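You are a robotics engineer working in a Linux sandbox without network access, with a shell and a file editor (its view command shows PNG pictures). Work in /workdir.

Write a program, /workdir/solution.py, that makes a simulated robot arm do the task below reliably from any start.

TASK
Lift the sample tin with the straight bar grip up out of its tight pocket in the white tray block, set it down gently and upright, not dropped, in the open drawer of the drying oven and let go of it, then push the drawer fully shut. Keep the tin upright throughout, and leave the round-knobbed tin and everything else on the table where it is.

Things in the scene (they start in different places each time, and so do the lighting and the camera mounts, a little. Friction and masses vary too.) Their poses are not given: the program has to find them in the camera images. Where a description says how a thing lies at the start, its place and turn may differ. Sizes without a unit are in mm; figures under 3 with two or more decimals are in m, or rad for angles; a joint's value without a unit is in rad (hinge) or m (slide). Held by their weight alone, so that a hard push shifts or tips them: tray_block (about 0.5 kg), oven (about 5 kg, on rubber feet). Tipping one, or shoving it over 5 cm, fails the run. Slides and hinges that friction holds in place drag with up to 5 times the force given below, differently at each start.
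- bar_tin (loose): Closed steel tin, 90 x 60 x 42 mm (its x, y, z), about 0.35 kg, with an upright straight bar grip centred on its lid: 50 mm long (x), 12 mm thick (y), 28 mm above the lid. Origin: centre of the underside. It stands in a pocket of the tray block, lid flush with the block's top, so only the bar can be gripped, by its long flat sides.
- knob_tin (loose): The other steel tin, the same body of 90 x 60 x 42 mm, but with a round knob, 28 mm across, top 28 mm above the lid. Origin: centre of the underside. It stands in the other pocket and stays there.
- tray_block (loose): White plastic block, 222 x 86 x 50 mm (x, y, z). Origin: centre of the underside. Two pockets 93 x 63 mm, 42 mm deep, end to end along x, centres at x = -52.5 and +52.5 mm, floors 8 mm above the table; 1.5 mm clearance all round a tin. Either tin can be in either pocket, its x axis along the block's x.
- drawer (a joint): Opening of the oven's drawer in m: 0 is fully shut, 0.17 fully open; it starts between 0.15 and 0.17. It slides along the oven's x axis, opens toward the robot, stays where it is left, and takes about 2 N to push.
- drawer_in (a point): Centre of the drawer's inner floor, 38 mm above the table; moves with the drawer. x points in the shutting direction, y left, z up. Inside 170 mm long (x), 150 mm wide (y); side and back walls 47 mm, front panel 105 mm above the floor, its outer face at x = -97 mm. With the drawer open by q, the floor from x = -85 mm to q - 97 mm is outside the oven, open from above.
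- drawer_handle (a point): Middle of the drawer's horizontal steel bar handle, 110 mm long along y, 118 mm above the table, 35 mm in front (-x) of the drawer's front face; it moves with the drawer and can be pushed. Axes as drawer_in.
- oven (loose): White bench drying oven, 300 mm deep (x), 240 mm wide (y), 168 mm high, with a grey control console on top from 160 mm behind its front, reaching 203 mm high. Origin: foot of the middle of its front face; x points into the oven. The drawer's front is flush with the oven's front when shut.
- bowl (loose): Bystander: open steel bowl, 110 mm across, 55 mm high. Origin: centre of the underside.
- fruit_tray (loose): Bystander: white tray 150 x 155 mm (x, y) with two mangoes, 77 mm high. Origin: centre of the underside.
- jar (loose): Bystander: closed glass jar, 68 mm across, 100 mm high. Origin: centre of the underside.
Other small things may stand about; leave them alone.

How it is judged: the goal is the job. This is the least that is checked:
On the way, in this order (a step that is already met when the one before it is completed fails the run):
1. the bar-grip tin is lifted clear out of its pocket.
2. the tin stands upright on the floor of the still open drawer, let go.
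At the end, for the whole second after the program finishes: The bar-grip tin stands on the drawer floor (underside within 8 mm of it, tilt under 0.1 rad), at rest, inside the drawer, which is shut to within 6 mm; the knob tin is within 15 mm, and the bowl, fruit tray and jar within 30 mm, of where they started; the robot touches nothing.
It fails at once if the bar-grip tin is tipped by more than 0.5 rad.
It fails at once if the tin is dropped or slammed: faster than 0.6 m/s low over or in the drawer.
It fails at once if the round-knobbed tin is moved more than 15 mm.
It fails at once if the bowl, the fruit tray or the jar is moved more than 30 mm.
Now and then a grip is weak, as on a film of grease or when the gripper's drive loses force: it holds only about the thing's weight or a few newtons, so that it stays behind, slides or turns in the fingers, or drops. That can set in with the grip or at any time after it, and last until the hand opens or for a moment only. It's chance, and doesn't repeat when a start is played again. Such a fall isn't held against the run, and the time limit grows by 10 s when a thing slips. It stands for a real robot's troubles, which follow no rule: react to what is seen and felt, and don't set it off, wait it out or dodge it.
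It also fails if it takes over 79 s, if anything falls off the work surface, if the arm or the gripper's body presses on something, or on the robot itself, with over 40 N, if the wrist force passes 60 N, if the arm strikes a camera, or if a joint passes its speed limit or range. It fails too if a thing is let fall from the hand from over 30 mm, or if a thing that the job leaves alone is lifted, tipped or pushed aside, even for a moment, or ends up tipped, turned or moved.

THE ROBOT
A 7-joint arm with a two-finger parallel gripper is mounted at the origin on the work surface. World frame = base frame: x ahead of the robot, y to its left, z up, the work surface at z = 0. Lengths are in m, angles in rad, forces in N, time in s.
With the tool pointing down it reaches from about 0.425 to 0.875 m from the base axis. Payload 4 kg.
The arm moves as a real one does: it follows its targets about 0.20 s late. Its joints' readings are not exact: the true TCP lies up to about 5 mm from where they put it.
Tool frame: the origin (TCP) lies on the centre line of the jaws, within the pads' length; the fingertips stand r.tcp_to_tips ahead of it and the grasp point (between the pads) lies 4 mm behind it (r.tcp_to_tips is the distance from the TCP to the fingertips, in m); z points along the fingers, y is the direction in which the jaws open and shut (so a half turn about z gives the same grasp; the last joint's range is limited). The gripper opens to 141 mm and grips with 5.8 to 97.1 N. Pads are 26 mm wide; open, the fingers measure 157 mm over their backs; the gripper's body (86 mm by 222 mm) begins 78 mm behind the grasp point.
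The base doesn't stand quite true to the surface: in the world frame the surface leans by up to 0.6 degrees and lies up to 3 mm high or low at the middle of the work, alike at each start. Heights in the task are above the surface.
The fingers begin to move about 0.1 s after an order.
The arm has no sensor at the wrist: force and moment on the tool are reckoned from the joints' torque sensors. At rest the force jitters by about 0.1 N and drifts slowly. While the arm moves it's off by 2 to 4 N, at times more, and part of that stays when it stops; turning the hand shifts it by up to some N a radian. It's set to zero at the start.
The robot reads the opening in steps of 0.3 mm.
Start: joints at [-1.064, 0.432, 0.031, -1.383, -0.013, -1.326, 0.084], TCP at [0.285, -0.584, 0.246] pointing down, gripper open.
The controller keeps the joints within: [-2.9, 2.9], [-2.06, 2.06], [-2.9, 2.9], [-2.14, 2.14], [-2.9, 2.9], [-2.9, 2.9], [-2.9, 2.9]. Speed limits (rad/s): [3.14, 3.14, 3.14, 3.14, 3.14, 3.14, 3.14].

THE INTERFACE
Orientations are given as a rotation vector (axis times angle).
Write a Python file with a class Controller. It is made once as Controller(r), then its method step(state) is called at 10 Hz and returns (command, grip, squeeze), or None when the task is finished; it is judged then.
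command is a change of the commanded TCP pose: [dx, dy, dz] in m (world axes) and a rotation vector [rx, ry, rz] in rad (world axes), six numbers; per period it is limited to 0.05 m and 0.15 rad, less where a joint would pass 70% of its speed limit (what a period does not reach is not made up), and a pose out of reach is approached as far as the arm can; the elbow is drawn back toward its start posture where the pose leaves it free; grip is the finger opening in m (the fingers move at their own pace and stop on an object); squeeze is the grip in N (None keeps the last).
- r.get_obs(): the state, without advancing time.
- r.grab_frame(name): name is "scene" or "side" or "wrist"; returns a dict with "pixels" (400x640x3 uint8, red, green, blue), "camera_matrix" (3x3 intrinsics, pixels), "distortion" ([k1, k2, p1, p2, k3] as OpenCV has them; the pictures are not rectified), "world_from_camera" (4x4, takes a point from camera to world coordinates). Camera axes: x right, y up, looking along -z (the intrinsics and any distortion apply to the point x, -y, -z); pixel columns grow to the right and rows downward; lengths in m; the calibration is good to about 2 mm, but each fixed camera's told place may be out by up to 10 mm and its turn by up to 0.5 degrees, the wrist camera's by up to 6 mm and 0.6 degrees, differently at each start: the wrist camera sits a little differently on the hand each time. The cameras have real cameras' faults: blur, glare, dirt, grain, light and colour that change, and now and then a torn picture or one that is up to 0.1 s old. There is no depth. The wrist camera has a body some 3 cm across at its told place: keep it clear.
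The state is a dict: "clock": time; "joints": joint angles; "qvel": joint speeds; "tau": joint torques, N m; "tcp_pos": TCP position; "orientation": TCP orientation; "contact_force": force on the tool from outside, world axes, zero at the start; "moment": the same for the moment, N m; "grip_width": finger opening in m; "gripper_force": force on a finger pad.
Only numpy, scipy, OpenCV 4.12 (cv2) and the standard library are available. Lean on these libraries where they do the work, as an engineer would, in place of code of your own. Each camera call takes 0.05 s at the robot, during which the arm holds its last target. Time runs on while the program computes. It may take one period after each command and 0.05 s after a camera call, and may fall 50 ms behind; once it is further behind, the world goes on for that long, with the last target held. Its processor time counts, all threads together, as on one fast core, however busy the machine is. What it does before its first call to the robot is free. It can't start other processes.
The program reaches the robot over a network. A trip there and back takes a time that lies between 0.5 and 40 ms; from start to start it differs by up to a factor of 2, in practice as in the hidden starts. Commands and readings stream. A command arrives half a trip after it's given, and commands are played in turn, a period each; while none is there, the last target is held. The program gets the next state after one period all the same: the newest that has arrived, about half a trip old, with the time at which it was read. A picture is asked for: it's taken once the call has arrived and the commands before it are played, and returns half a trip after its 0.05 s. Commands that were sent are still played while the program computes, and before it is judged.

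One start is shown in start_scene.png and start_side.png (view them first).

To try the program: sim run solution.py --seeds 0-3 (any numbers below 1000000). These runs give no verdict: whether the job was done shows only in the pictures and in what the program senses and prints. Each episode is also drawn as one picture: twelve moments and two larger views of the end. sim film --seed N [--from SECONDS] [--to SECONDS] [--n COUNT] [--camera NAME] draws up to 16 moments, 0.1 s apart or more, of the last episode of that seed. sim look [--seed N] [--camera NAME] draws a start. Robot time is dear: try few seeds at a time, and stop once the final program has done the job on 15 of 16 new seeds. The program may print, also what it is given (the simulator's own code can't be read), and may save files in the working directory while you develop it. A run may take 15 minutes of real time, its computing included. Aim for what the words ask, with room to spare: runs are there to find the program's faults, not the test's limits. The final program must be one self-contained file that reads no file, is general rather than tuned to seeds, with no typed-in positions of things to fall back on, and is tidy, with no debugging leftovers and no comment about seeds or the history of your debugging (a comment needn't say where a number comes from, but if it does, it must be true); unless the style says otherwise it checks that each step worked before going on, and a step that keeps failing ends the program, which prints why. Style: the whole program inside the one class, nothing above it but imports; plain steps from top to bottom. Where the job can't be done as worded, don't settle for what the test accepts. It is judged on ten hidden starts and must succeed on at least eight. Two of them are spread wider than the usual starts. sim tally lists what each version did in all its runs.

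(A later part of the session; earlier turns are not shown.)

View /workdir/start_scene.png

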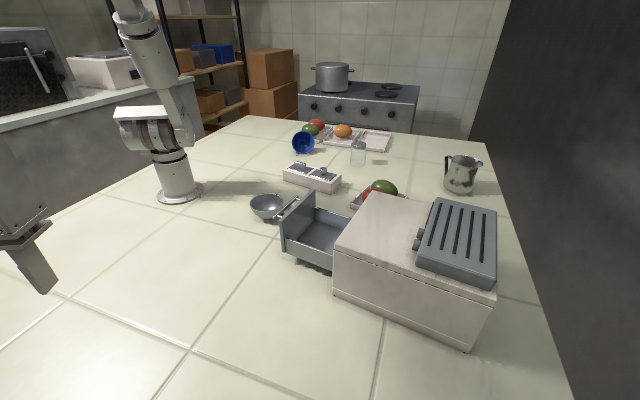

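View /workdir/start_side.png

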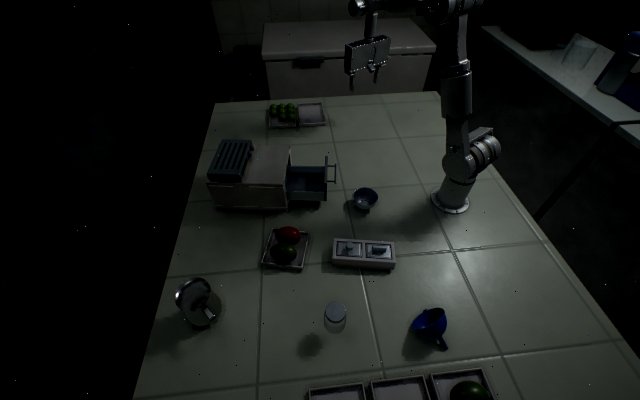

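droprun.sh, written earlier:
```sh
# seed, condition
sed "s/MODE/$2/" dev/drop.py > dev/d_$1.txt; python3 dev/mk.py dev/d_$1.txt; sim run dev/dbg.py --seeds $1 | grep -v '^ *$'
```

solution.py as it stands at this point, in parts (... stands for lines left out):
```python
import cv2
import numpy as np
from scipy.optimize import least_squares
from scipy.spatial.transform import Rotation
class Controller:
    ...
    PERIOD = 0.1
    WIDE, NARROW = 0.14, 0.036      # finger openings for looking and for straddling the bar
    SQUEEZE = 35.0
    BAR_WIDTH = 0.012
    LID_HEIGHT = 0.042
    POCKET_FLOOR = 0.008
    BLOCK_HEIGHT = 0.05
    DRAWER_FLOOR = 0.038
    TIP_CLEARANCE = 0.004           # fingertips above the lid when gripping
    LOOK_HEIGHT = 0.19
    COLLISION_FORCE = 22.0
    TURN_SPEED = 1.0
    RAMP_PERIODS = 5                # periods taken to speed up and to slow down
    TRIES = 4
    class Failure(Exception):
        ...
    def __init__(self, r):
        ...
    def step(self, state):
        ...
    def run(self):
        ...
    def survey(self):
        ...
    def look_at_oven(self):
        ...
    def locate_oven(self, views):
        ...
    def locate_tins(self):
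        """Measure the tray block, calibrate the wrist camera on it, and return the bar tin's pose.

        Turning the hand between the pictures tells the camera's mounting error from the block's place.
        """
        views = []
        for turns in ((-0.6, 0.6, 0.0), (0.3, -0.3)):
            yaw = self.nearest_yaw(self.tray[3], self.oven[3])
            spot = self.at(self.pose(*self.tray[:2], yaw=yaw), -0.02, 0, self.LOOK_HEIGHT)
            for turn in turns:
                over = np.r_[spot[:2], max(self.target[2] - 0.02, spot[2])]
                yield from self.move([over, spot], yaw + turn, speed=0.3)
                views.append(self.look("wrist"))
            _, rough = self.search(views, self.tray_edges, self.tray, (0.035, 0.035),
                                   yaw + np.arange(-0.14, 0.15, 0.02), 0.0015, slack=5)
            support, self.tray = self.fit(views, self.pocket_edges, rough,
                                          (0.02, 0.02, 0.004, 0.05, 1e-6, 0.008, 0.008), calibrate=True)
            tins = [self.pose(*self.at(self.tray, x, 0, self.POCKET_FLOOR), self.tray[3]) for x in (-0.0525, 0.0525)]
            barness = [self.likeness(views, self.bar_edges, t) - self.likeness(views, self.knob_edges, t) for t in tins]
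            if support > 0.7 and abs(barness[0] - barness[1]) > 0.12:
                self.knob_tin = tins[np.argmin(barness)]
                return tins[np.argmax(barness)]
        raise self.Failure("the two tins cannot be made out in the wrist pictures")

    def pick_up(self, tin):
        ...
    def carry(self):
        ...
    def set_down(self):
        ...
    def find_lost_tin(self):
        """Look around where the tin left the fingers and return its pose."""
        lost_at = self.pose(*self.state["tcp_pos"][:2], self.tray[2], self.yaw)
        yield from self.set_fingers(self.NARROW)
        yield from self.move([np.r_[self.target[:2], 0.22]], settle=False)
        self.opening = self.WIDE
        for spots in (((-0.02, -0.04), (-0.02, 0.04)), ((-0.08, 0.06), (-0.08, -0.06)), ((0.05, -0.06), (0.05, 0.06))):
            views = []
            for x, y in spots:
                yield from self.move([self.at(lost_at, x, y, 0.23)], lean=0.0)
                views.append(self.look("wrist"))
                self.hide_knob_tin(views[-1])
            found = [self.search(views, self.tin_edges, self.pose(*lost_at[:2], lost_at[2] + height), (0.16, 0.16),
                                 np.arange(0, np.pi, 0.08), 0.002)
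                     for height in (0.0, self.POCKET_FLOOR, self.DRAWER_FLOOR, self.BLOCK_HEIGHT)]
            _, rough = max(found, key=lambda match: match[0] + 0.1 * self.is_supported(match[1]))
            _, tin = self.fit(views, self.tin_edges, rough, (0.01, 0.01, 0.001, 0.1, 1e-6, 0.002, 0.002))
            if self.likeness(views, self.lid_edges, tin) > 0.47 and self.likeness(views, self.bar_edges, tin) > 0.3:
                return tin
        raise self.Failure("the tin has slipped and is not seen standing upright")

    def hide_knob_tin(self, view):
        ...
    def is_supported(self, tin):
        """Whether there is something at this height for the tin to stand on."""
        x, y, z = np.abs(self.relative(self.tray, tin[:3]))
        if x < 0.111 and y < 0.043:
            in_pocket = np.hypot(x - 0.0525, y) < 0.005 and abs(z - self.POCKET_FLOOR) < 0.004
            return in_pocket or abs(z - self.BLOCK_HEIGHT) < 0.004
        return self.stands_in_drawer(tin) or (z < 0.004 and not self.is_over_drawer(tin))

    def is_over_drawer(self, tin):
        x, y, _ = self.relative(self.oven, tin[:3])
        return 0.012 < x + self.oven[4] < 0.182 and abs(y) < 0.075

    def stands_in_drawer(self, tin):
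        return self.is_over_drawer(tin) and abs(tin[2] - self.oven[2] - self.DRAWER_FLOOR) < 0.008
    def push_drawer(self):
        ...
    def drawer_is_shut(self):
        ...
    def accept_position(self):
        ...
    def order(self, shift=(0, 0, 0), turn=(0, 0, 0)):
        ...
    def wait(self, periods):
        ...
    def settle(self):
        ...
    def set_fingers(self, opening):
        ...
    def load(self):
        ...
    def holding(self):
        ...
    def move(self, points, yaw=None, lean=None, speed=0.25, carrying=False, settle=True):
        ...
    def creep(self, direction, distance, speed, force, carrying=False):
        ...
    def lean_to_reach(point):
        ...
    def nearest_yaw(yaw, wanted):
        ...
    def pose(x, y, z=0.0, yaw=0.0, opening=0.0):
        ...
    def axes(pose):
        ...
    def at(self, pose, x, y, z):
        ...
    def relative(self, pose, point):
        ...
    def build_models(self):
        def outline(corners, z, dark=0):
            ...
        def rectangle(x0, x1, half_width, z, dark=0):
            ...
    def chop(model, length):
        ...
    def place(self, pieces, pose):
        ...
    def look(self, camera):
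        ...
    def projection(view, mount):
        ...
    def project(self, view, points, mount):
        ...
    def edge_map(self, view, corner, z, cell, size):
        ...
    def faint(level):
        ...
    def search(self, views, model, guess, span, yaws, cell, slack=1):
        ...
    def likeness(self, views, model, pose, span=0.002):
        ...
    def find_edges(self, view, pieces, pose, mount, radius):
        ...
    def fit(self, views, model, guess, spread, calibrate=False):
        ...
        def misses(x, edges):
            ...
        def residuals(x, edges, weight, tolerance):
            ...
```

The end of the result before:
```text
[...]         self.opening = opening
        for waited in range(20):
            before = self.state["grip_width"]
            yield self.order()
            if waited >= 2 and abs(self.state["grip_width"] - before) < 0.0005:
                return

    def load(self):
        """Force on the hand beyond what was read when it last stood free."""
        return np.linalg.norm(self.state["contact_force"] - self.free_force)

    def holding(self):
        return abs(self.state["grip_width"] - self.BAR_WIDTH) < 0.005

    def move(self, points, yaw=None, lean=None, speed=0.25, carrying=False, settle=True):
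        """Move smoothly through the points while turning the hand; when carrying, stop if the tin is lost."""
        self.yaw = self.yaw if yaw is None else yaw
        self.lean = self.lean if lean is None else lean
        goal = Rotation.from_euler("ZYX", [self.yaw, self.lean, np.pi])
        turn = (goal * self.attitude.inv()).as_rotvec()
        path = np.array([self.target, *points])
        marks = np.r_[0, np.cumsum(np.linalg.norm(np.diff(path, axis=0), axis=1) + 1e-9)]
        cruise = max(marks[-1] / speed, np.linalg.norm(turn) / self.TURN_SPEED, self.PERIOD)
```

```bash
cd /workdir; sim run solution.py --seeds 100-115 | grep -v 'printed:' | sed 's/(forces smoothed.*limit)//'
```

```text
seed 100: ran (50.33 s, 3.97 s of it while the program computed)
  peaks : {'wrist_N': 12.05, 'joint_speed': 0.3}
    Tin set down -1.4 mm from the expected height.
    Done at 48.5 s; the drawer's gap reads -0.3 mm.
seed 101: ran (51.14 s, 4.08 s of it while the program computed)
  peaks : {'wrist_N': 15.0, 'joint_speed': 0.3}
    Tin set down -6.6 mm from the expected height.
    Done at 49.3 s; the drawer's gap reads -0.2 mm.
seed 102: ran (49.01 s, 4.08 s of it while the program computed)
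  peaks : {'wrist_N': 14.87, 'joint_speed': 0.33}
    Tin set down +0.8 mm from the expected height.
    Done at 47.2 s; the drawer's gap reads -0.6 mm.
seed 103: ran (47.6 s, 4.17 s of it while the program computed)
  peaks : {'wrist_N': 15.34, 'joint_speed': 0.4}
    Tin set down -2.6 mm from the expected height.
    Done at 45.8 s; the drawer's gap reads -2.7 mm.
seed 104: ran (49.86 s, 3.52 s of it while the program computed)
  peaks : {'wrist_N': 14.15, 'joint_speed': 0.32}
    Tin set down -6.4 mm from the expected height.
    Done at 48.0 s; the drawer's gap reads 0.5 mm.
seed 105: ran (51.15 s, 3.54 s of it while the program computed)
  peaks : {'wrist_N': 15.1, 'joint_speed': 0.31}
    Tin set down -6.6 mm from the expected height.
    Done at 49.3 s; the drawer's gap reads 1.1 mm.
seed 106: ran (50.24 s, 3.5 s of it while the program computed)
  peaks : {'wrist_N': 14.5, 'joint_speed': 0.33}
    Tin set down -6.9 mm from the expected height.
    Done at 48.4 s; the drawer's gap reads 0.6 mm.
seed 107: ran (49.84 s, 3.92 s of it while the program computed)
  peaks : {'wrist_N': 13.37, 'joint_speed': 0.38}
    Tin set down +4.1 mm from the expected height.
    Done at 48.1 s; the drawer's gap reads -2.1 mm.
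seed 108: ran (47.76 s, 4.22 s of it while the program computed)
  peaks : {'wrist_N': 13.01, 'joint_speed': 0.35}
    Tin set down -2.1 mm from the expected height.
    Done at 45.9 s; the drawer's gap reads 0.8 mm.
seed 109: ran (48.37 s, 3.88 s of it while the program computed)
  peaks : {'wrist_N': 14.72, 'joint_speed': 0.33}
    Tin set down -1.8 mm from the expected height.
    Done at 46.6 s; the drawer's gap reads -1.4 mm.
seed 110: ran (47.73 s, 3.62 s of it while the program computed)
  peaks : {'wrist_N': 13.86, 'joint_speed': 0.46}
    Tin set down -3.3 mm from the expected height.
    Done at 45.9 s; the drawer's gap reads 1.1 mm.
seed 111: ran (51.53 s, 3.92 s of it while the program computed)
  peaks : {'wrist_N': 14.64, 'joint_speed': 0.36}
    Tin set down -4.8 mm from the expected height.
    Done at 49.8 s; the drawer's gap reads -1.4 mm.
seed 112: ran (48.78 s, 3.78 s of it while the program computed)
  peaks : {'wrist_N': 20.57, 'joint_speed': 0.33}
    Tin set down -6.4 mm from the expected height.
    Done at 47.0 s; the drawer's gap reads -1.5 mm.
seed 113: ran (66.33 s, 4.91 s of it while the program computed)
  peaks : {'wrist_N': 13.73, 'joint_speed': 0.4}
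    The tin is not held at 28.2 s; looking for it.
    Tin set down -5.6 mm from the expected height.
    Done at 64.5 s; the drawer's gap reads -2.6 mm.
seed 114: ran (47.9 s, 4.06 s of it while the program computed)
  peaks : {'wrist_N': 15.73, 'joint_speed': 0.33}
    Tin set down -3.3 mm from the expected height.
    Done at 46.1 s; the drawer's gap reads 2.5 mm.
seed 115: ran (48.1 s, 4.0 s of it while the program computed)
  peaks : {'wrist_N': 19.41, 'joint_speed': 0.41}
    Tin set down +1.7 mm from the expected height.
    Done at 46.3 s; the drawer's gap reads 1.6 mm.
seed 100 drawn, picture: /workdir/pics/film_49_100.png
seed 101 drawn, picture: /workdir/pics/film_49_101.png
seed 102 drawn, picture: /workdir/pics/film_49_102.png
seed 103 drawn, picture: /workdir/pics/film_49_103.png
seed 104 drawn, picture: /workdir/pics/film_49_104.png
seed 105 drawn, picture: /workdir/pics/film_49_105.png
seed 106 drawn, picture: /workdir/pics/film_49_106.png
seed 107 drawn, picture: /workdir/pics/film_49_107.png
seed 108 drawn, picture: /workdir/pics/film_49_108.png
seed 109 drawn, picture: /workdir/pics/film_49_109.png
seed 110 drawn, picture: /workdir/pics/film_49_110.png
seed 111 drawn, picture: /workdir/pics/film_49_111.png
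seed 112 drawn, picture: /workdir/pics/film_49_112.png
seed 113 drawn, picture: /workdir/pics/film_49_113.png
seed 114 drawn, picture: /workdir/pics/film_49_114.png
seed 115 drawn, picture: /workdir/pics/film_49_115.png
16 run
```

```bash
cd /workdir; python3 - <<'E'
import cv2,numpy as np
A=[];B=[]
for s in range(100,116):
    im=cv2.imread(f'pics/film_49_{s}.png')
    A.append(im[760:1090,700:1150])
    f=lambda i:im[225*(i//4):225*(i//4)+225,300*(i%4):300*(i%4)+300]
    d=np.clip(cv2.absdiff(cv2.GaussianBlur(f(0),(3,3),0),cv2.GaussianBlur(f(11),(3,3),0)).astype(int)*4,0,255).astype(np.uint8)
    B.append(cv2.resize(np.hstack([f(8)[40:200,70:260],d[40:200,70:260]]),None,fx=1.65,fy=1.65,interpolation=cv2.INTER_CUBIC))
cv2.imwrite('pics/a.png',np.vstack([np.hstack(A[i:i+4]) for i in range(0,16,4)]))
B+=[B[0]*0]*2
cv2.imwrite('pics/b.png',np.vstack([np.hstack(B[i:i+3]) for i in range(0,18,3)]))
E
sim film --seed 113 --from 26 --to 44 --n 16 --camera wrist; sim tally | tail -20
```

View /workdir/pics/a.png

View /workdir/pics/b.png

```text
picture: /workdir/pics/part_2_113.png
versions 1-2: 12 runs
version 3, dev/dbg.py: 2 runs, on seeds 0-1; peak wrist force 18 N, highest fall 0 mm, largest shift of a thing to be left alone 1 mm
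version 4, dev/dbg.py: 10 runs, on seeds 2-11; peak wrist force 20 N, highest fall 0 mm, largest shift of a thing to be left alone 0 mm
version 5, dev/dbg.py: 1 runs, on seeds 12; peak wrist force 12 N, highest fall 61 mm, largest shift of a thing to be left alone 8 mm
version 6, dev/dbg.py: 1 runs, on seeds 13; peak wrist force 23 N, highest fall 73 mm, largest shift of a thing to be left alone 0 mm
version 7, dev/dbg.py: 1 runs, on seeds 1; peak wrist force 20 N, highest fall 47 mm, largest shift of a thing to be left alone 0 mm
version 8, dev/dbg.py: 1 runs, on seeds 13; peak wrist force 21 N, highest fall 86 mm, largest shift of a thing to be left alone 0 mm
version 9, dev/dbg.py: 1 runs, on seeds 14; peak wrist force 20 N, highest fall 46 mm, largest shift of a thing to be left alone 3 mm
version 10, dev/dbg.py: 1 runs, on seeds 0; peak wrist force 18 N, highest fall 26 mm, largest shift of a thing to be left alone 0 mm
version 11, dev/dbg.py: 1 runs, on seeds 15; peak wrist force 28 N, highest fall 3 mm, largest shift of a thing to be left alone 0 mm
version 12, dev/dbg.py: 1 runs, on seeds 16; peak wrist force 8 N, highest fall 6 mm, largest shift of a thing to be left alone 0 mm
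version 13, dev/dbg.py: 1 runs, on seeds 17; peak wrist force 8 N, highest fall 106 mm, largest shift of a thing to be left alone 1 mm
version 14, solution.py as it stands: 16 runs, on seeds 100-115; peak wrist force 21 N, highest fall 0 mm, largest shift of a thing to be left alone 4 mm
```

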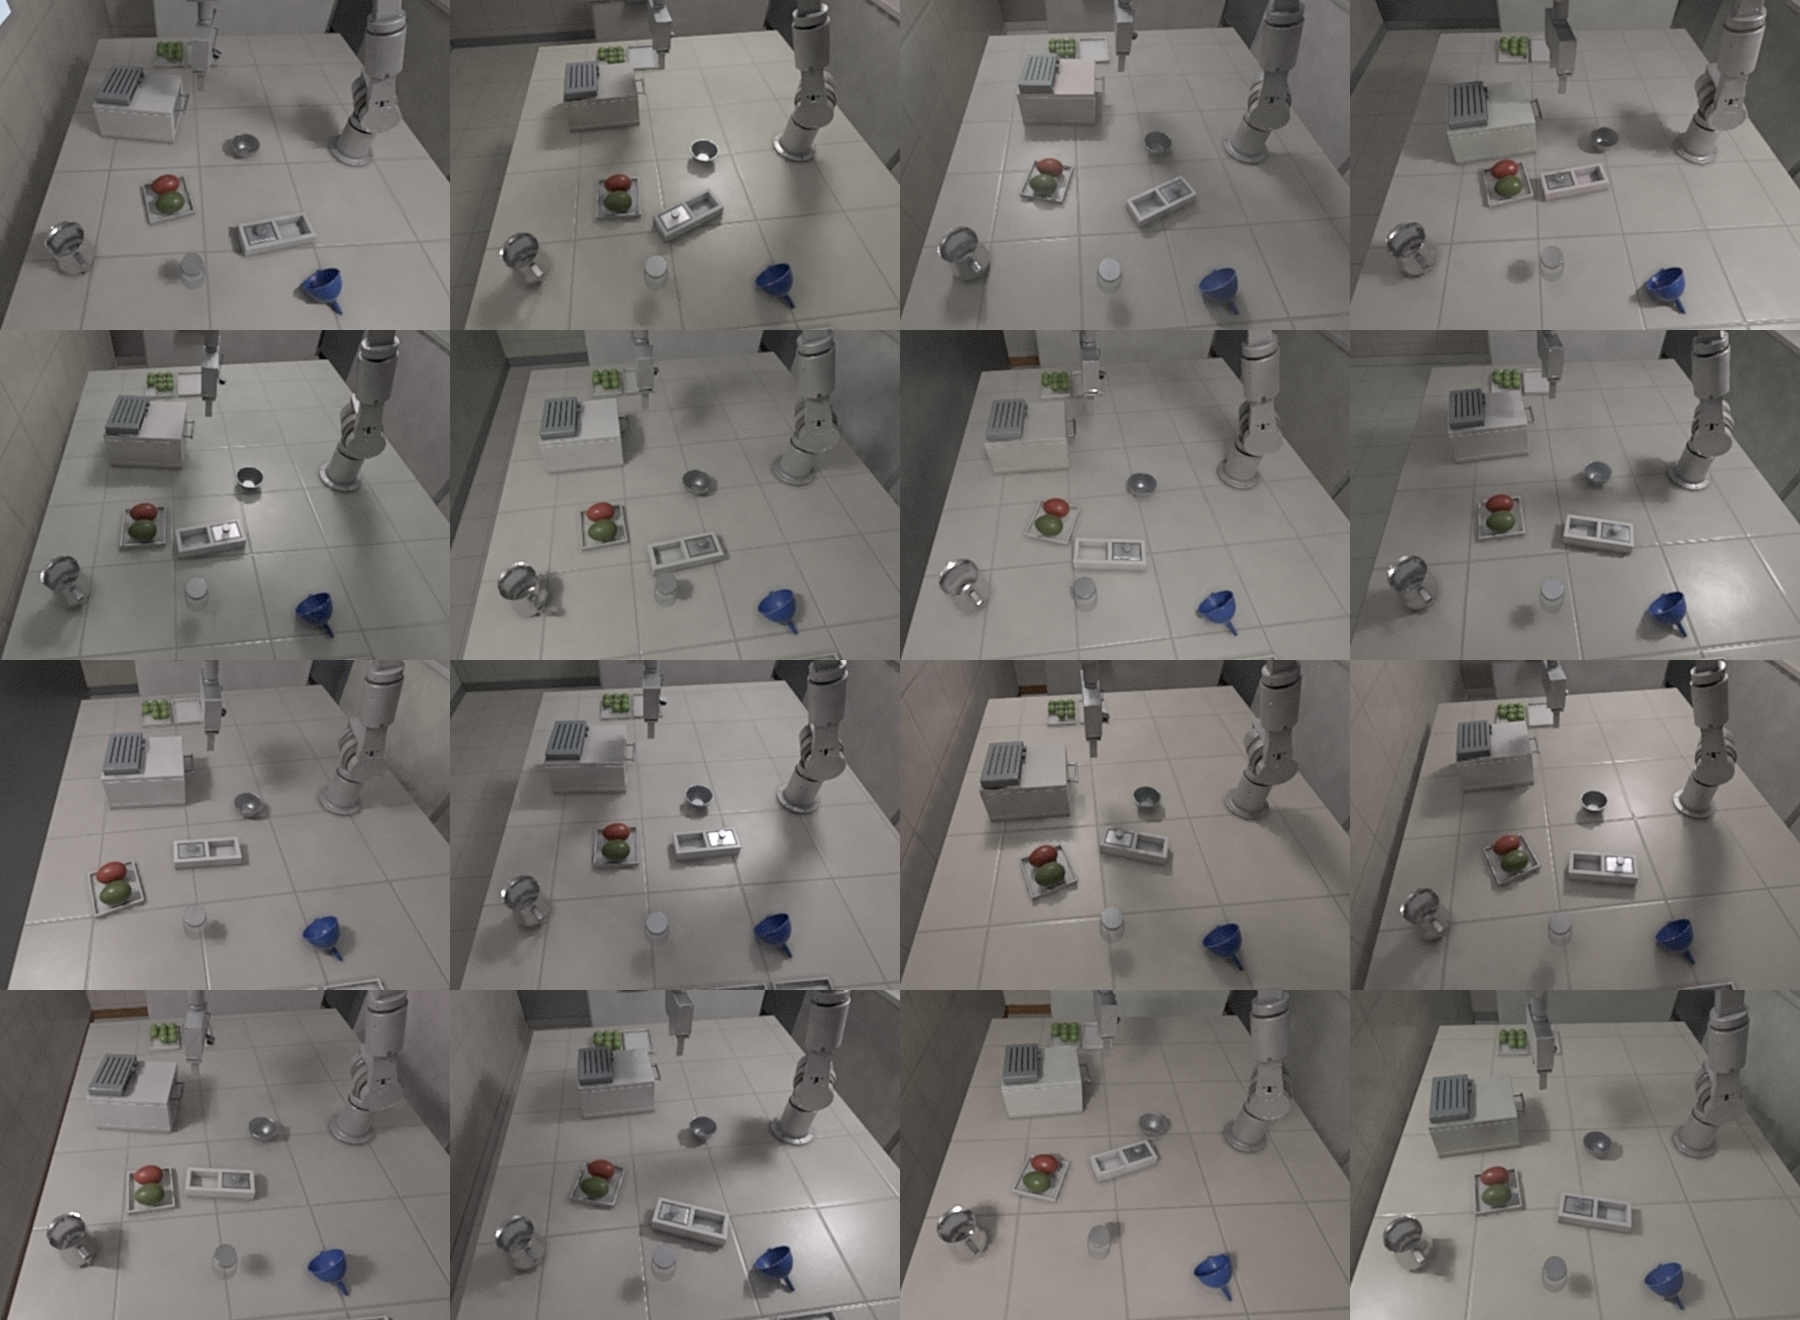

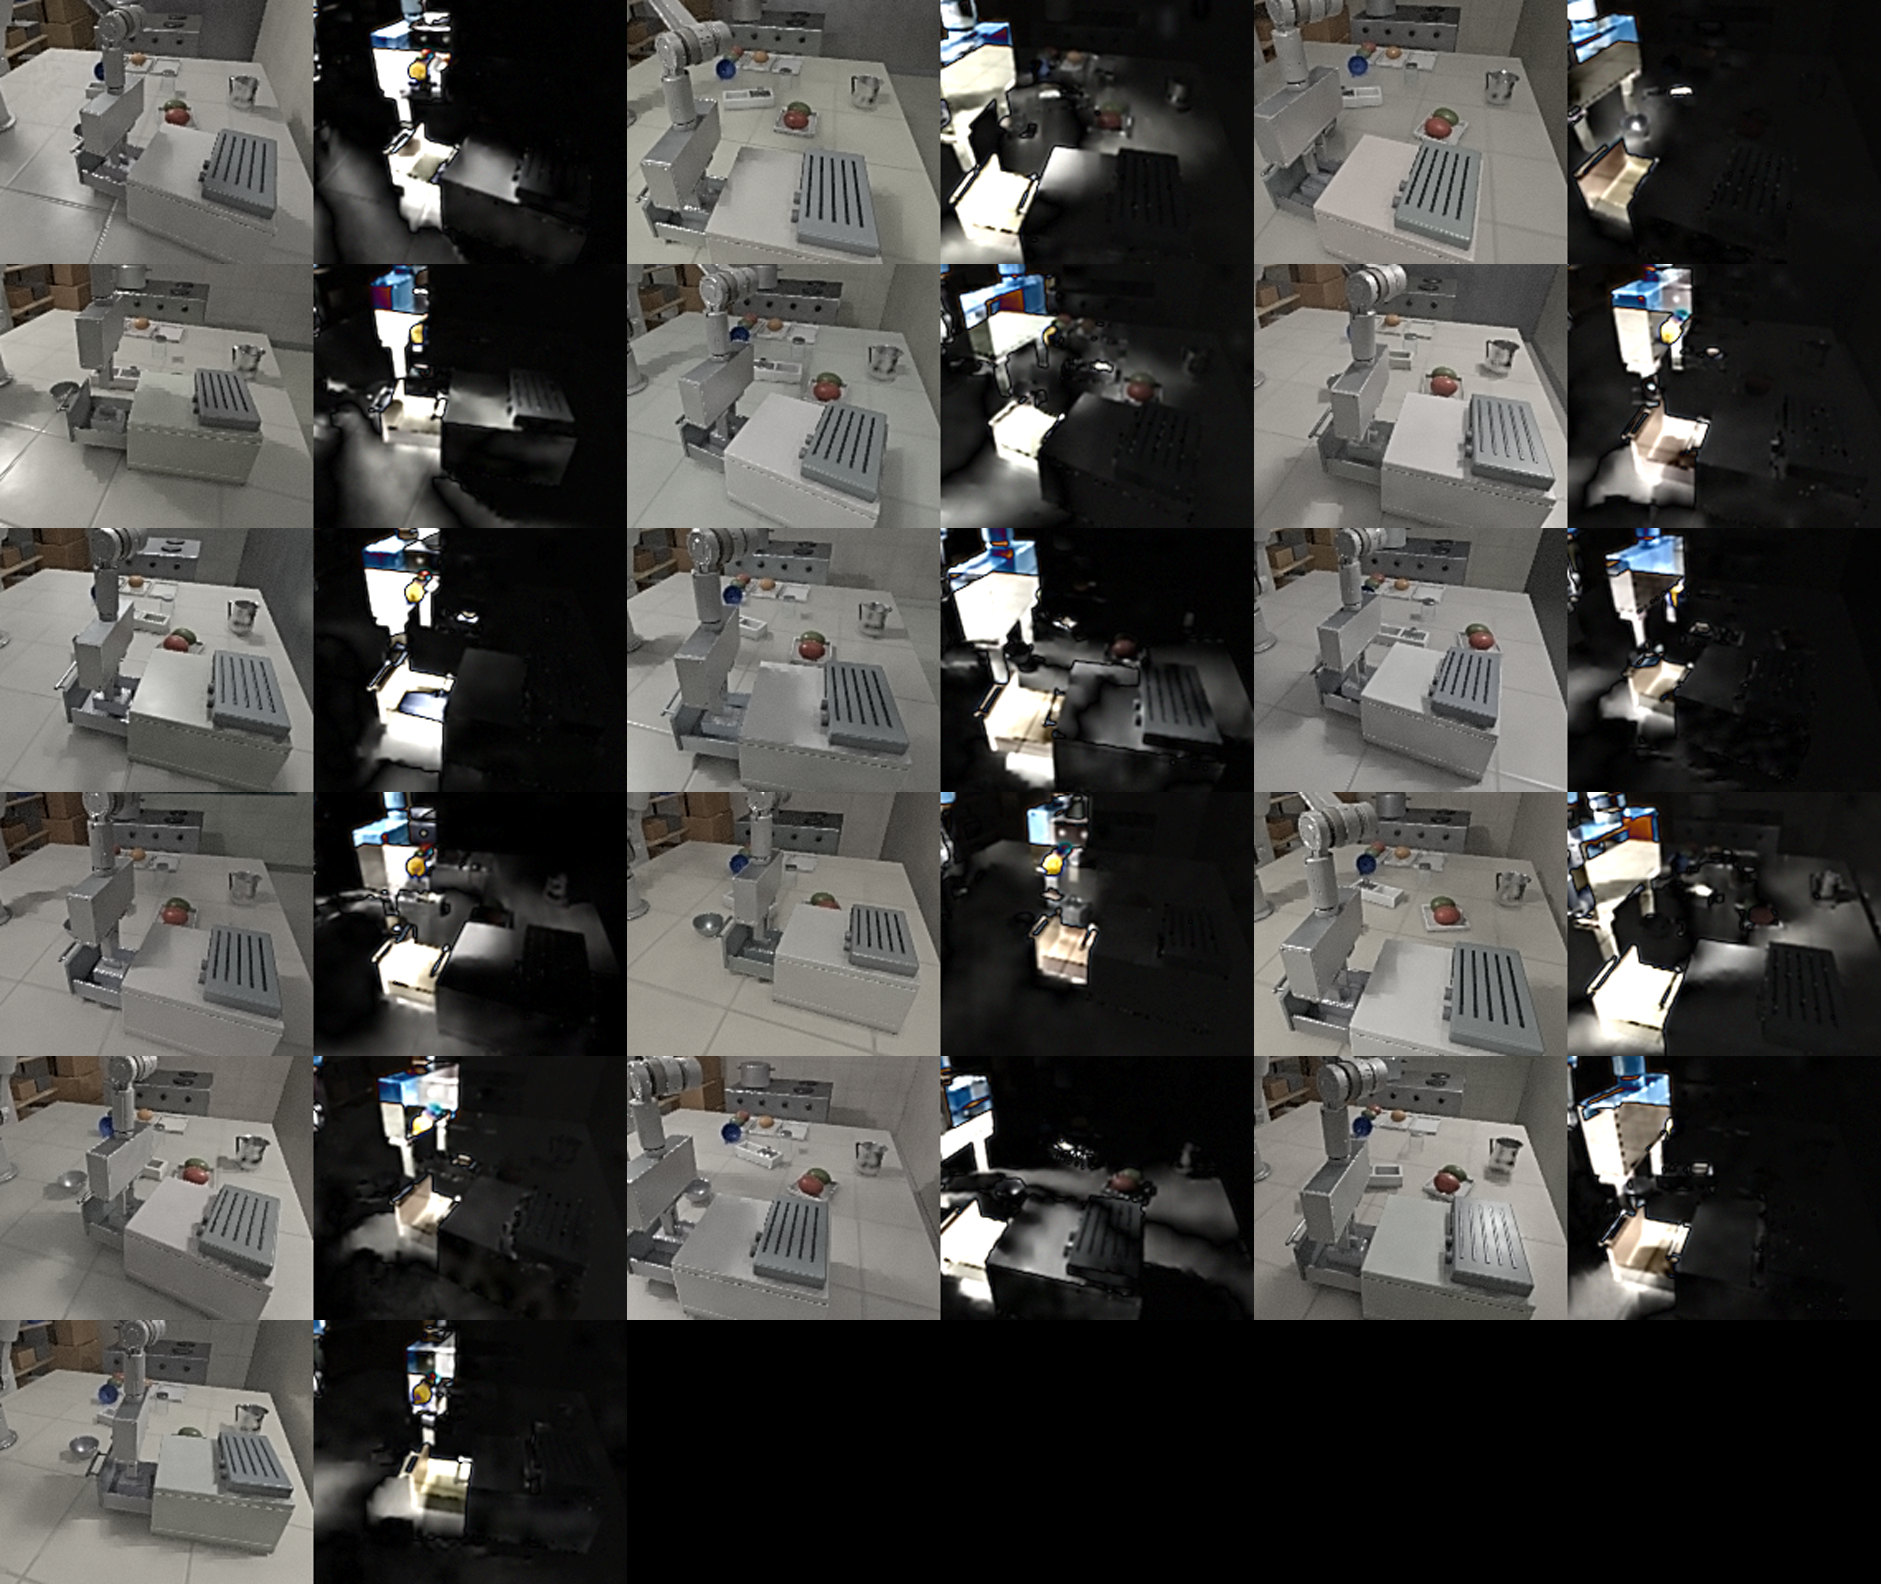

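View /workdir/pics/part_2_113.png

```bash
cd /workdir; sim film --seed 113 --from 25 --to 47.5 --n 16 --camera side
```

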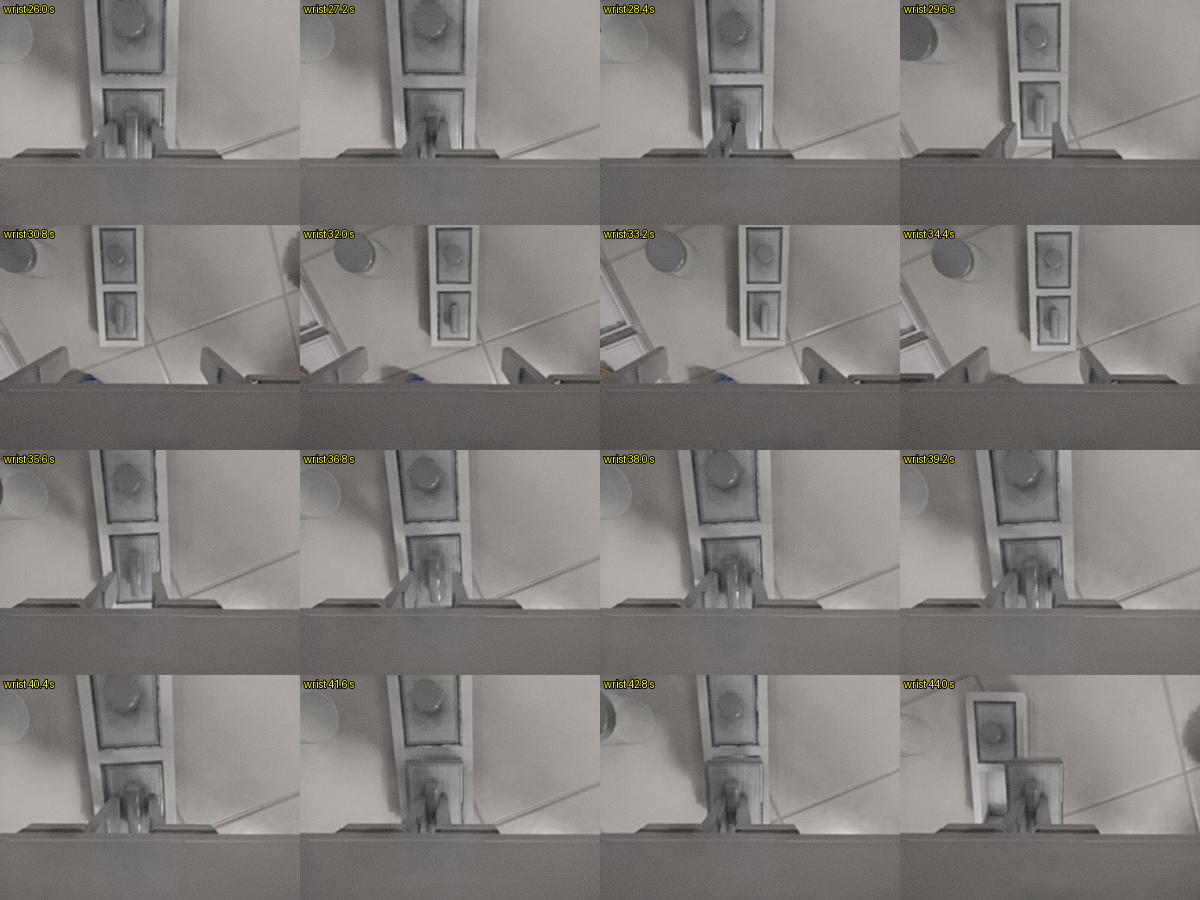

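```text
picture: /workdir/pics/part_3_113.png
```

```bash
cd /workdir; python3 - <<'E'
s=open('solution.py').read()
def rep(a,b):
    global s
    assert s.count(a)==1,a
    s=s.replace(a,b)
a=s.index("                self.hide_knob_tin(views[-1])");b=s.index('    def is_over_drawer')
s=s[:a]+'''            tin = self.spot_tin([self.without_knob_tin(view) for view in views], lost_at)
            if tin is None:
                continue
            if self.stands_in_pocket(tin):      # the block's rims give a finer pose than the tin's own edges
                _, self.tray = self.fit(views, self.pocket_edges, self.tray,
                                        (0.004, 0.004, 0.002, 0.03, 1e-6, 0.002, 0.002))
                return min(self.pockets(), key=lambda pocket: np.linalg.norm(pocket[:3] - tin[:3]))
            return tin
        raise self.Failure("the tin has slipped and is not seen standing upright")

    def spot_tin(self, views, near):
        """The pose of the bar tin if it is seen upright on the table, in a pocket, in the drawer or on the block."""
        found = [self.search(views, self.tin_edges, self.pose(*near[:2], near[2] + height), (0.16, 0.16),
                             np.arange(0, np.pi, 0.08), 0.002)
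                 for height in (0.0, self.POCKET_FLOOR, self.DRAWER_FLOOR, self.BLOCK_HEIGHT)]
        _, rough = max(found, key=lambda match: match[0] + 0.1 * self.is_supported(match[1]))
        _, tin = self.fit(views, self.tin_edges, rough, (0.01, 0.01, 0.001, 0.1, 1e-6, 0.002, 0.002))
        seen = self.likeness(views, self.lid_edges, tin) > 0.47 and self.likeness(views, self.bar_edges, tin) > 0.3
        return tin if seen else None

    def without_knob_tin(self, view):
        """The view with the other tin blanked out, so that it is not taken for the lost one."""
        lid = self.project(view, self.place(np.array(self.lid_edges), self.knob_tin)[:, 0], self.mount)
        return dict(view, clear=cv2.fillConvexPoly(view["clear"].copy(), np.round(lid).astype(np.int32), 0))

    def pockets(self):
        """Poses of tins standing in the two pockets."""
        return [self.pose(*self.at(self.tray, x, 0, self.POCKET_FLOOR), self.tray[3]) for x in (-0.0525, 0.0525)]

    def stands_in_pocket(self, tin):
        return any(np.linalg.norm(pocket[:3] - tin[:3]) < 0.012 for pocket in self.pockets())

    def is_supported(self, tin):
        """Whether there is something at this height for the tin to stand on."""
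        x, y, z = np.abs(self.relative(self.tray, tin[:3]))
        if x < 0.111 and y < 0.043:
            return self.stands_in_pocket(tin) or abs(z - self.BLOCK_HEIGHT) < 0.004
        return self.stands_in_drawer(tin) or (z < 0.004 and not self.is_over_drawer(tin))

'''+s[b:]
rep("tins = [self.pose(*self.at(self.tray, x, 0, self.POCKET_FLOOR), self.tray[3]) for x in (-0.0525, 0.0525)]","tins = self.pockets()")
open('solution.py','w').write(s)
E
sh dev/droprun.sh 113 'zb>0.012'; sh dev/droprun.sh 0 'zb>0.025'; sim tally | tail -2; awk 'length>120' solution.py
```

```text
seed 113: ran (65.8 s, 4.58 s of it while the program computed)
  peaks (forces smoothed over 0.04 s; joint_speed as a share of its limit): {'wrist_N': 15.65, 'joint_speed': 0.4}
  printed:
    search 0.6 [ 0.487   0.345   0.     -0.4008]
    search 0.56 [ 0.54  -0.305  0.     0.07 ]
    18.5 fit 1.0 [ 0.4886  0.3526 -0.0027 -0.3628  0.     -0.0014  0.0023] d [-0.0029  0.0046 -0.0027] [-0.0021 -0.0043  0.0006 -0.0032  0.0031  0.0005] 0.12
       like 0.59   like 0.05   like -0.06   like 0.4118.5 fit 0.68 [ 0.5322 -0.2975 -0.0039  0.0476  0.1551 -0.0004 -0.0018] d [-0.0018  0.0015 -0.0012]  0.15
    23.4 creep False 0.04 of 0.04
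    25.0 creep True 0.0067 of 0.025
    DROP 27.4083 [-0.0611  0.6721  0.07  ] 0.014483457313785586
    The tin is not held at 28.1 s; looking for it.
    search 0.66 [ 0.4393  0.3672 -0.0027  2.8   ]
    search 0.67 [0.4393 0.3672 0.0053 2.8   ]
    search 0.58 [0.4453 0.3692 0.0353 2.8   ]
    search 0.61 [0.4493 0.3672 0.0473 2.8   ]
    32.6 fit 0.71 [ 0.4406  0.3689  0.0065  2.7663 -0.     -0.0008 -0.0008] d [0.0013 0.0016 0.0012]  0.14
       like 0.84   like 0.5932.6 fit 1.0 [ 0.489   0.3521 -0.0026 -0.3613  0.     -0.0013  0.0021] d [ 0.0004 -0.0005  0.0001]  0.1
    37.7 creep False 0.04 of 0.04
    39.3 creep True 0.0072 of 0.025
    50.7 creep True 0.0252 of 0.042
    Tin set down +0.8 mm from the expected height.
    60.9 creep True 0.0146 of 0.032
    gap felt -2.6 seen -2.6
    Done at 64.0 s; the drawer's gap reads -2.6 mm.
    /workdir/data/run_1799226399145.pkl
seed 113 drawn, picture: /workdir/pics/film_50_113.png
1 run
seed 0: ran (63.92 s, 4.98 s of it while the program computed)
  peaks (forces smoothed over 0.04 s; joint_speed as a share of its limit): {'wrist_N': 14.17, 'joint_speed': 0.3}
  printed:
    search 0.6 [0.52   0.204  0.     0.0492]
    search 0.47 [ 0.615 -0.25   0.    -0.21 ]
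    18.0 fit 1.0 [ 0.5198  0.2    -0.0024  0.0383 -0.      0.0024  0.0034] d [ 0.0028  0.0005 -0.0024] [-0.0014  0.0024  0.002   0.0036 -0.0013 -0.0012] 0.14
       like 0.06   like 0.41   like 0.6   like -0.0518.0 fit 0.68 [ 0.6139 -0.2665 -0.0034 -0.1875  0.1628 -0.0002 -0.0022] d [-0.0011 -0.0005 -0.001 ]  0.16
    22.9 creep False 0.04 of 0.04
    24.5 creep True 0.0074 of 0.025
    DROP 26.7833 [-0.1298  0.4515  0.0809] 0.025566732673063673
    The tin is not held at 27.5 s; looking for it.
    search 0.62 [ 0.57    0.2006 -0.0024  0.    ]
    search 0.62 [0.57   0.2006 0.0056 0.    ]
    search 0.56 [0.578  0.1946 0.0356 0.    ]
    search 0.58 [0.584  0.1946 0.0476 3.12  ]
    31.6 fit 0.77 [ 0.5722  0.1996 -0.0011  0.0235  0.     -0.0003 -0.0004] d [ 0.0022 -0.0011  0.0013]  0.13
       like 0.92   like 0.5531.6 fit 1.0 [ 0.5192  0.1986 -0.0016  0.027  -0.      0.0025  0.0033] d [-0.0006 -0.0015  0.0008]  0.1
    36.5 creep False 0.04 of 0.04
    38.3 creep True 0.0082 of 0.025
    49.1 creep True 0.032 of 0.042
    Tin set down -6.0 mm from the expected height.
    58.9 creep True 0.0152 of 0.032
    gap felt -3.3 seen -1.3
    Done at 62.0 s; the drawer's gap reads -1.3 mm.
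    /workdir/data/run_1799226490497.pkl
seed 0 drawn, picture: /workdir/pics/film_51_0.png
1 run
version 16, dev/dbg.py: 1 runs, on seeds 0; peak wrist force 14 N, highest fall 13 mm, largest shift of a thing to be left alone 1 mm
The program as it stands hasn't run.
```

```bash
cd /workdir; sim run solution.py --seeds 200-215 > final.log; grep -v 'printed:\|drawn' final.log | sed 's/(forces smoothed.*limit)//'; sim tally | tail -3; python3 - <<'E'
import cv2,numpy as np,re
A=[];B=[]
for f in re.findall(r'picture: (\S+)',open('final.log').read()):
    im=cv2.imread(f)
    A.append(np.vstack([im[760:1090,700:1150],cv2.resize(im[675:900,:600],(450,169))]))
cv2.imwrite('pics/a.png',np.vstack([np.hstack(A[i:i+4]) for i in range(0,16,4)]))
E
```

View /workdir/pics/a.png

```text
seed 200: ran (47.95 s, 3.45 s of it while the program computed)
  peaks : {'wrist_N': 14.39, 'joint_speed': 0.38}
    Tin set down +0.1 mm from the expected height.
    Done at 46.1 s; the drawer's gap reads -2.5 mm.
seed 201: ran (46.28 s, 3.31 s of it while the program computed)
  peaks : {'wrist_N': 14.37, 'joint_speed': 0.32}
    Tin set down -0.0 mm from the expected height.
    Done at 44.5 s; the drawer's gap reads -1.4 mm.
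seed 202: ran (47.88 s, 3.38 s of it while the program computed)
  peaks : {'wrist_N': 14.08, 'joint_speed': 0.4}
    Tin set down -0.6 mm from the expected height.
    Done at 46.0 s; the drawer's gap reads 0.6 mm.
seed 203: ran (47.96 s, 3.79 s of it while the program computed)
  peaks : {'wrist_N': 16.03, 'joint_speed': 0.32}
    Tin set down -1.3 mm from the expected height.
    Done at 46.1 s; the drawer's gap reads -1.9 mm.
seed 204: ran (47.6 s, 4.03 s of it while the program computed)
  peaks : {'wrist_N': 13.68, 'joint_speed': 0.3}
    Tin set down -3.8 mm from the expected height.
    Done at 45.7 s; the drawer's gap reads -1.9 mm.
seed 205: ran (48.25 s, 3.47 s of it while the program computed)
  peaks : {'wrist_N': 13.78, 'joint_speed': 0.34}
    Tin set down -4.2 mm from the expected height.
    Done at 46.4 s; the drawer's gap reads -1.4 mm.
seed 206: ran (47.5 s, 3.58 s of it while the program computed)
  peaks : {'wrist_N': 14.9, 'joint_speed': 0.34}
    Tin set down -0.6 mm from the expected height.
    Done at 45.7 s; the drawer's gap reads -2.4 mm.
seed 207: ran (62.43 s, 4.76 s of it while the program computed)
  peaks : {'wrist_N': 12.97, 'joint_speed': 0.32}
    The tin is not held at 26.8 s; looking for it.
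    Tin set down -2.8 mm from the expected height.
    Done at 60.6 s; the drawer's gap reads -0.2 mm.
seed 208: ran (49.55 s, 3.73 s of it while the program computed)
  peaks : {'wrist_N': 13.03, 'joint_speed': 0.36}
    Tin set down -6.4 mm from the expected height.
    Done at 47.7 s; the drawer's gap reads -0.3 mm.
seed 209: ran (48.08 s, 3.31 s of it while the program computed)
  peaks : {'wrist_N': 14.03, 'joint_speed': 0.37}
    Tin set down -3.1 mm from the expected height.
    Done at 46.3 s; the drawer's gap reads 0.6 mm.
seed 210: ran (48.27 s, 3.58 s of it while the program computed)
  peaks : {'wrist_N': 14.29, 'joint_speed': 0.32}
    Tin set down -4.6 mm from the expected height.
    Done at 46.4 s; the drawer's gap reads -1.3 mm.
seed 211: ran (49.65 s, 4.04 s of it while the program computed)
  peaks : {'wrist_N': 11.02, 'joint_speed': 0.35}
    Tin set down -5.7 mm from the expected height.
    Done at 47.8 s; the drawer's gap reads -2.3 mm.
seed 212: ran (50.58 s, 4.2 s of it while the program computed)
  peaks : {'wrist_N': 19.47, 'joint_speed': 0.38}
    Tin set down -3.7 mm from the expected height.
    Done at 48.8 s; the drawer's gap reads -0.5 mm.
seed 213: ran (49.04 s, 3.6 s of it while the program computed)
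  peaks : {'wrist_N': 13.8, 'joint_speed': 0.35}
    Tin set down -6.3 mm from the expected height.
    Done at 47.3 s; the drawer's gap reads -0.6 mm.
seed 214: ran (49.56 s, 3.56 s of it while the program computed)
  peaks : {'wrist_N': 12.53, 'joint_speed': 0.36}
    Tin set down -5.5 mm from the expected height.
    Done at 47.7 s; the drawer's gap reads 0.4 mm.
seed 215: ran (48.39 s, 3.93 s of it while the program computed)
  peaks : {'wrist_N': 17.95, 'joint_speed': 0.32}
    Tin set down +0.4 mm from the expected height.
    Done at 46.5 s; the drawer's gap reads -0.8 mm.
16 run
version 15, dev/dbg.py: 1 runs, on seeds 113; peak wrist force 16 N, highest fall 5 mm, largest shift of a thing to be left alone 2 mm
version 16, dev/dbg.py: 1 runs, on seeds 0; peak wrist force 14 N, highest fall 13 mm, largest shift of a thing to be left alone 1 mm
version 17, solution.py as it stands: 16 runs, on seeds 200-215; peak wrist force 20 N, highest fall 0 mm, largest shift of a thing to be left alone 1 mm
```

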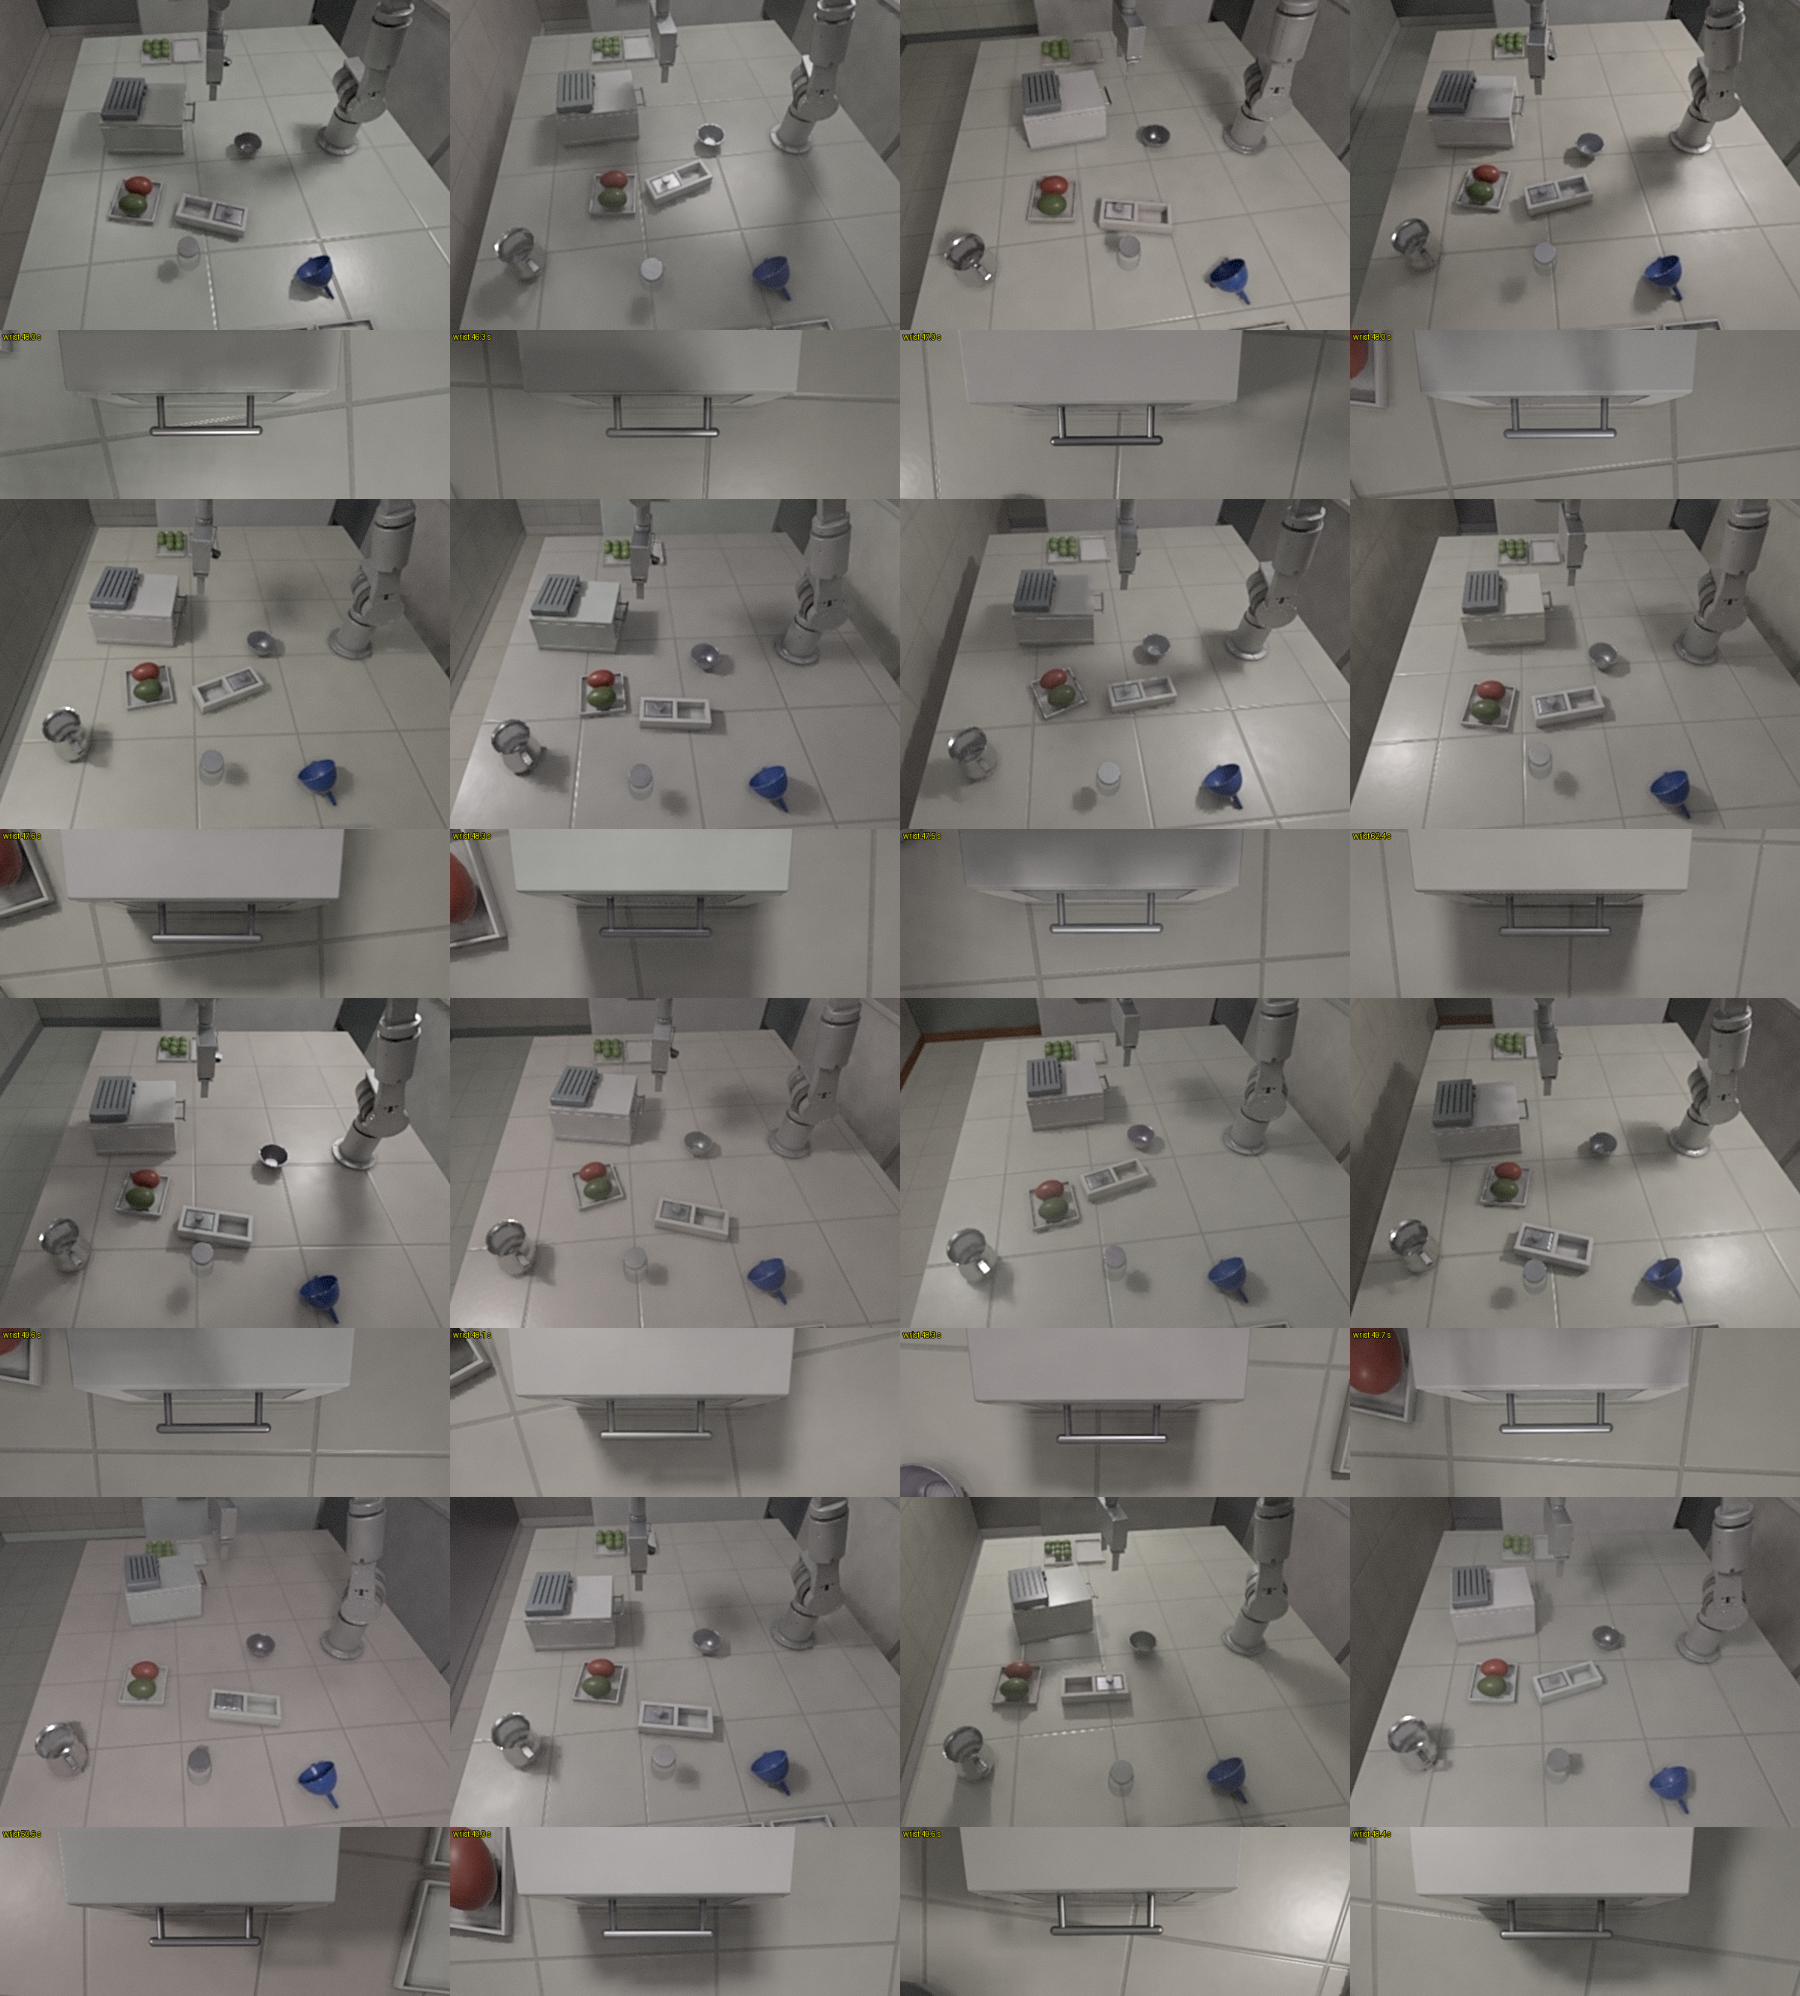

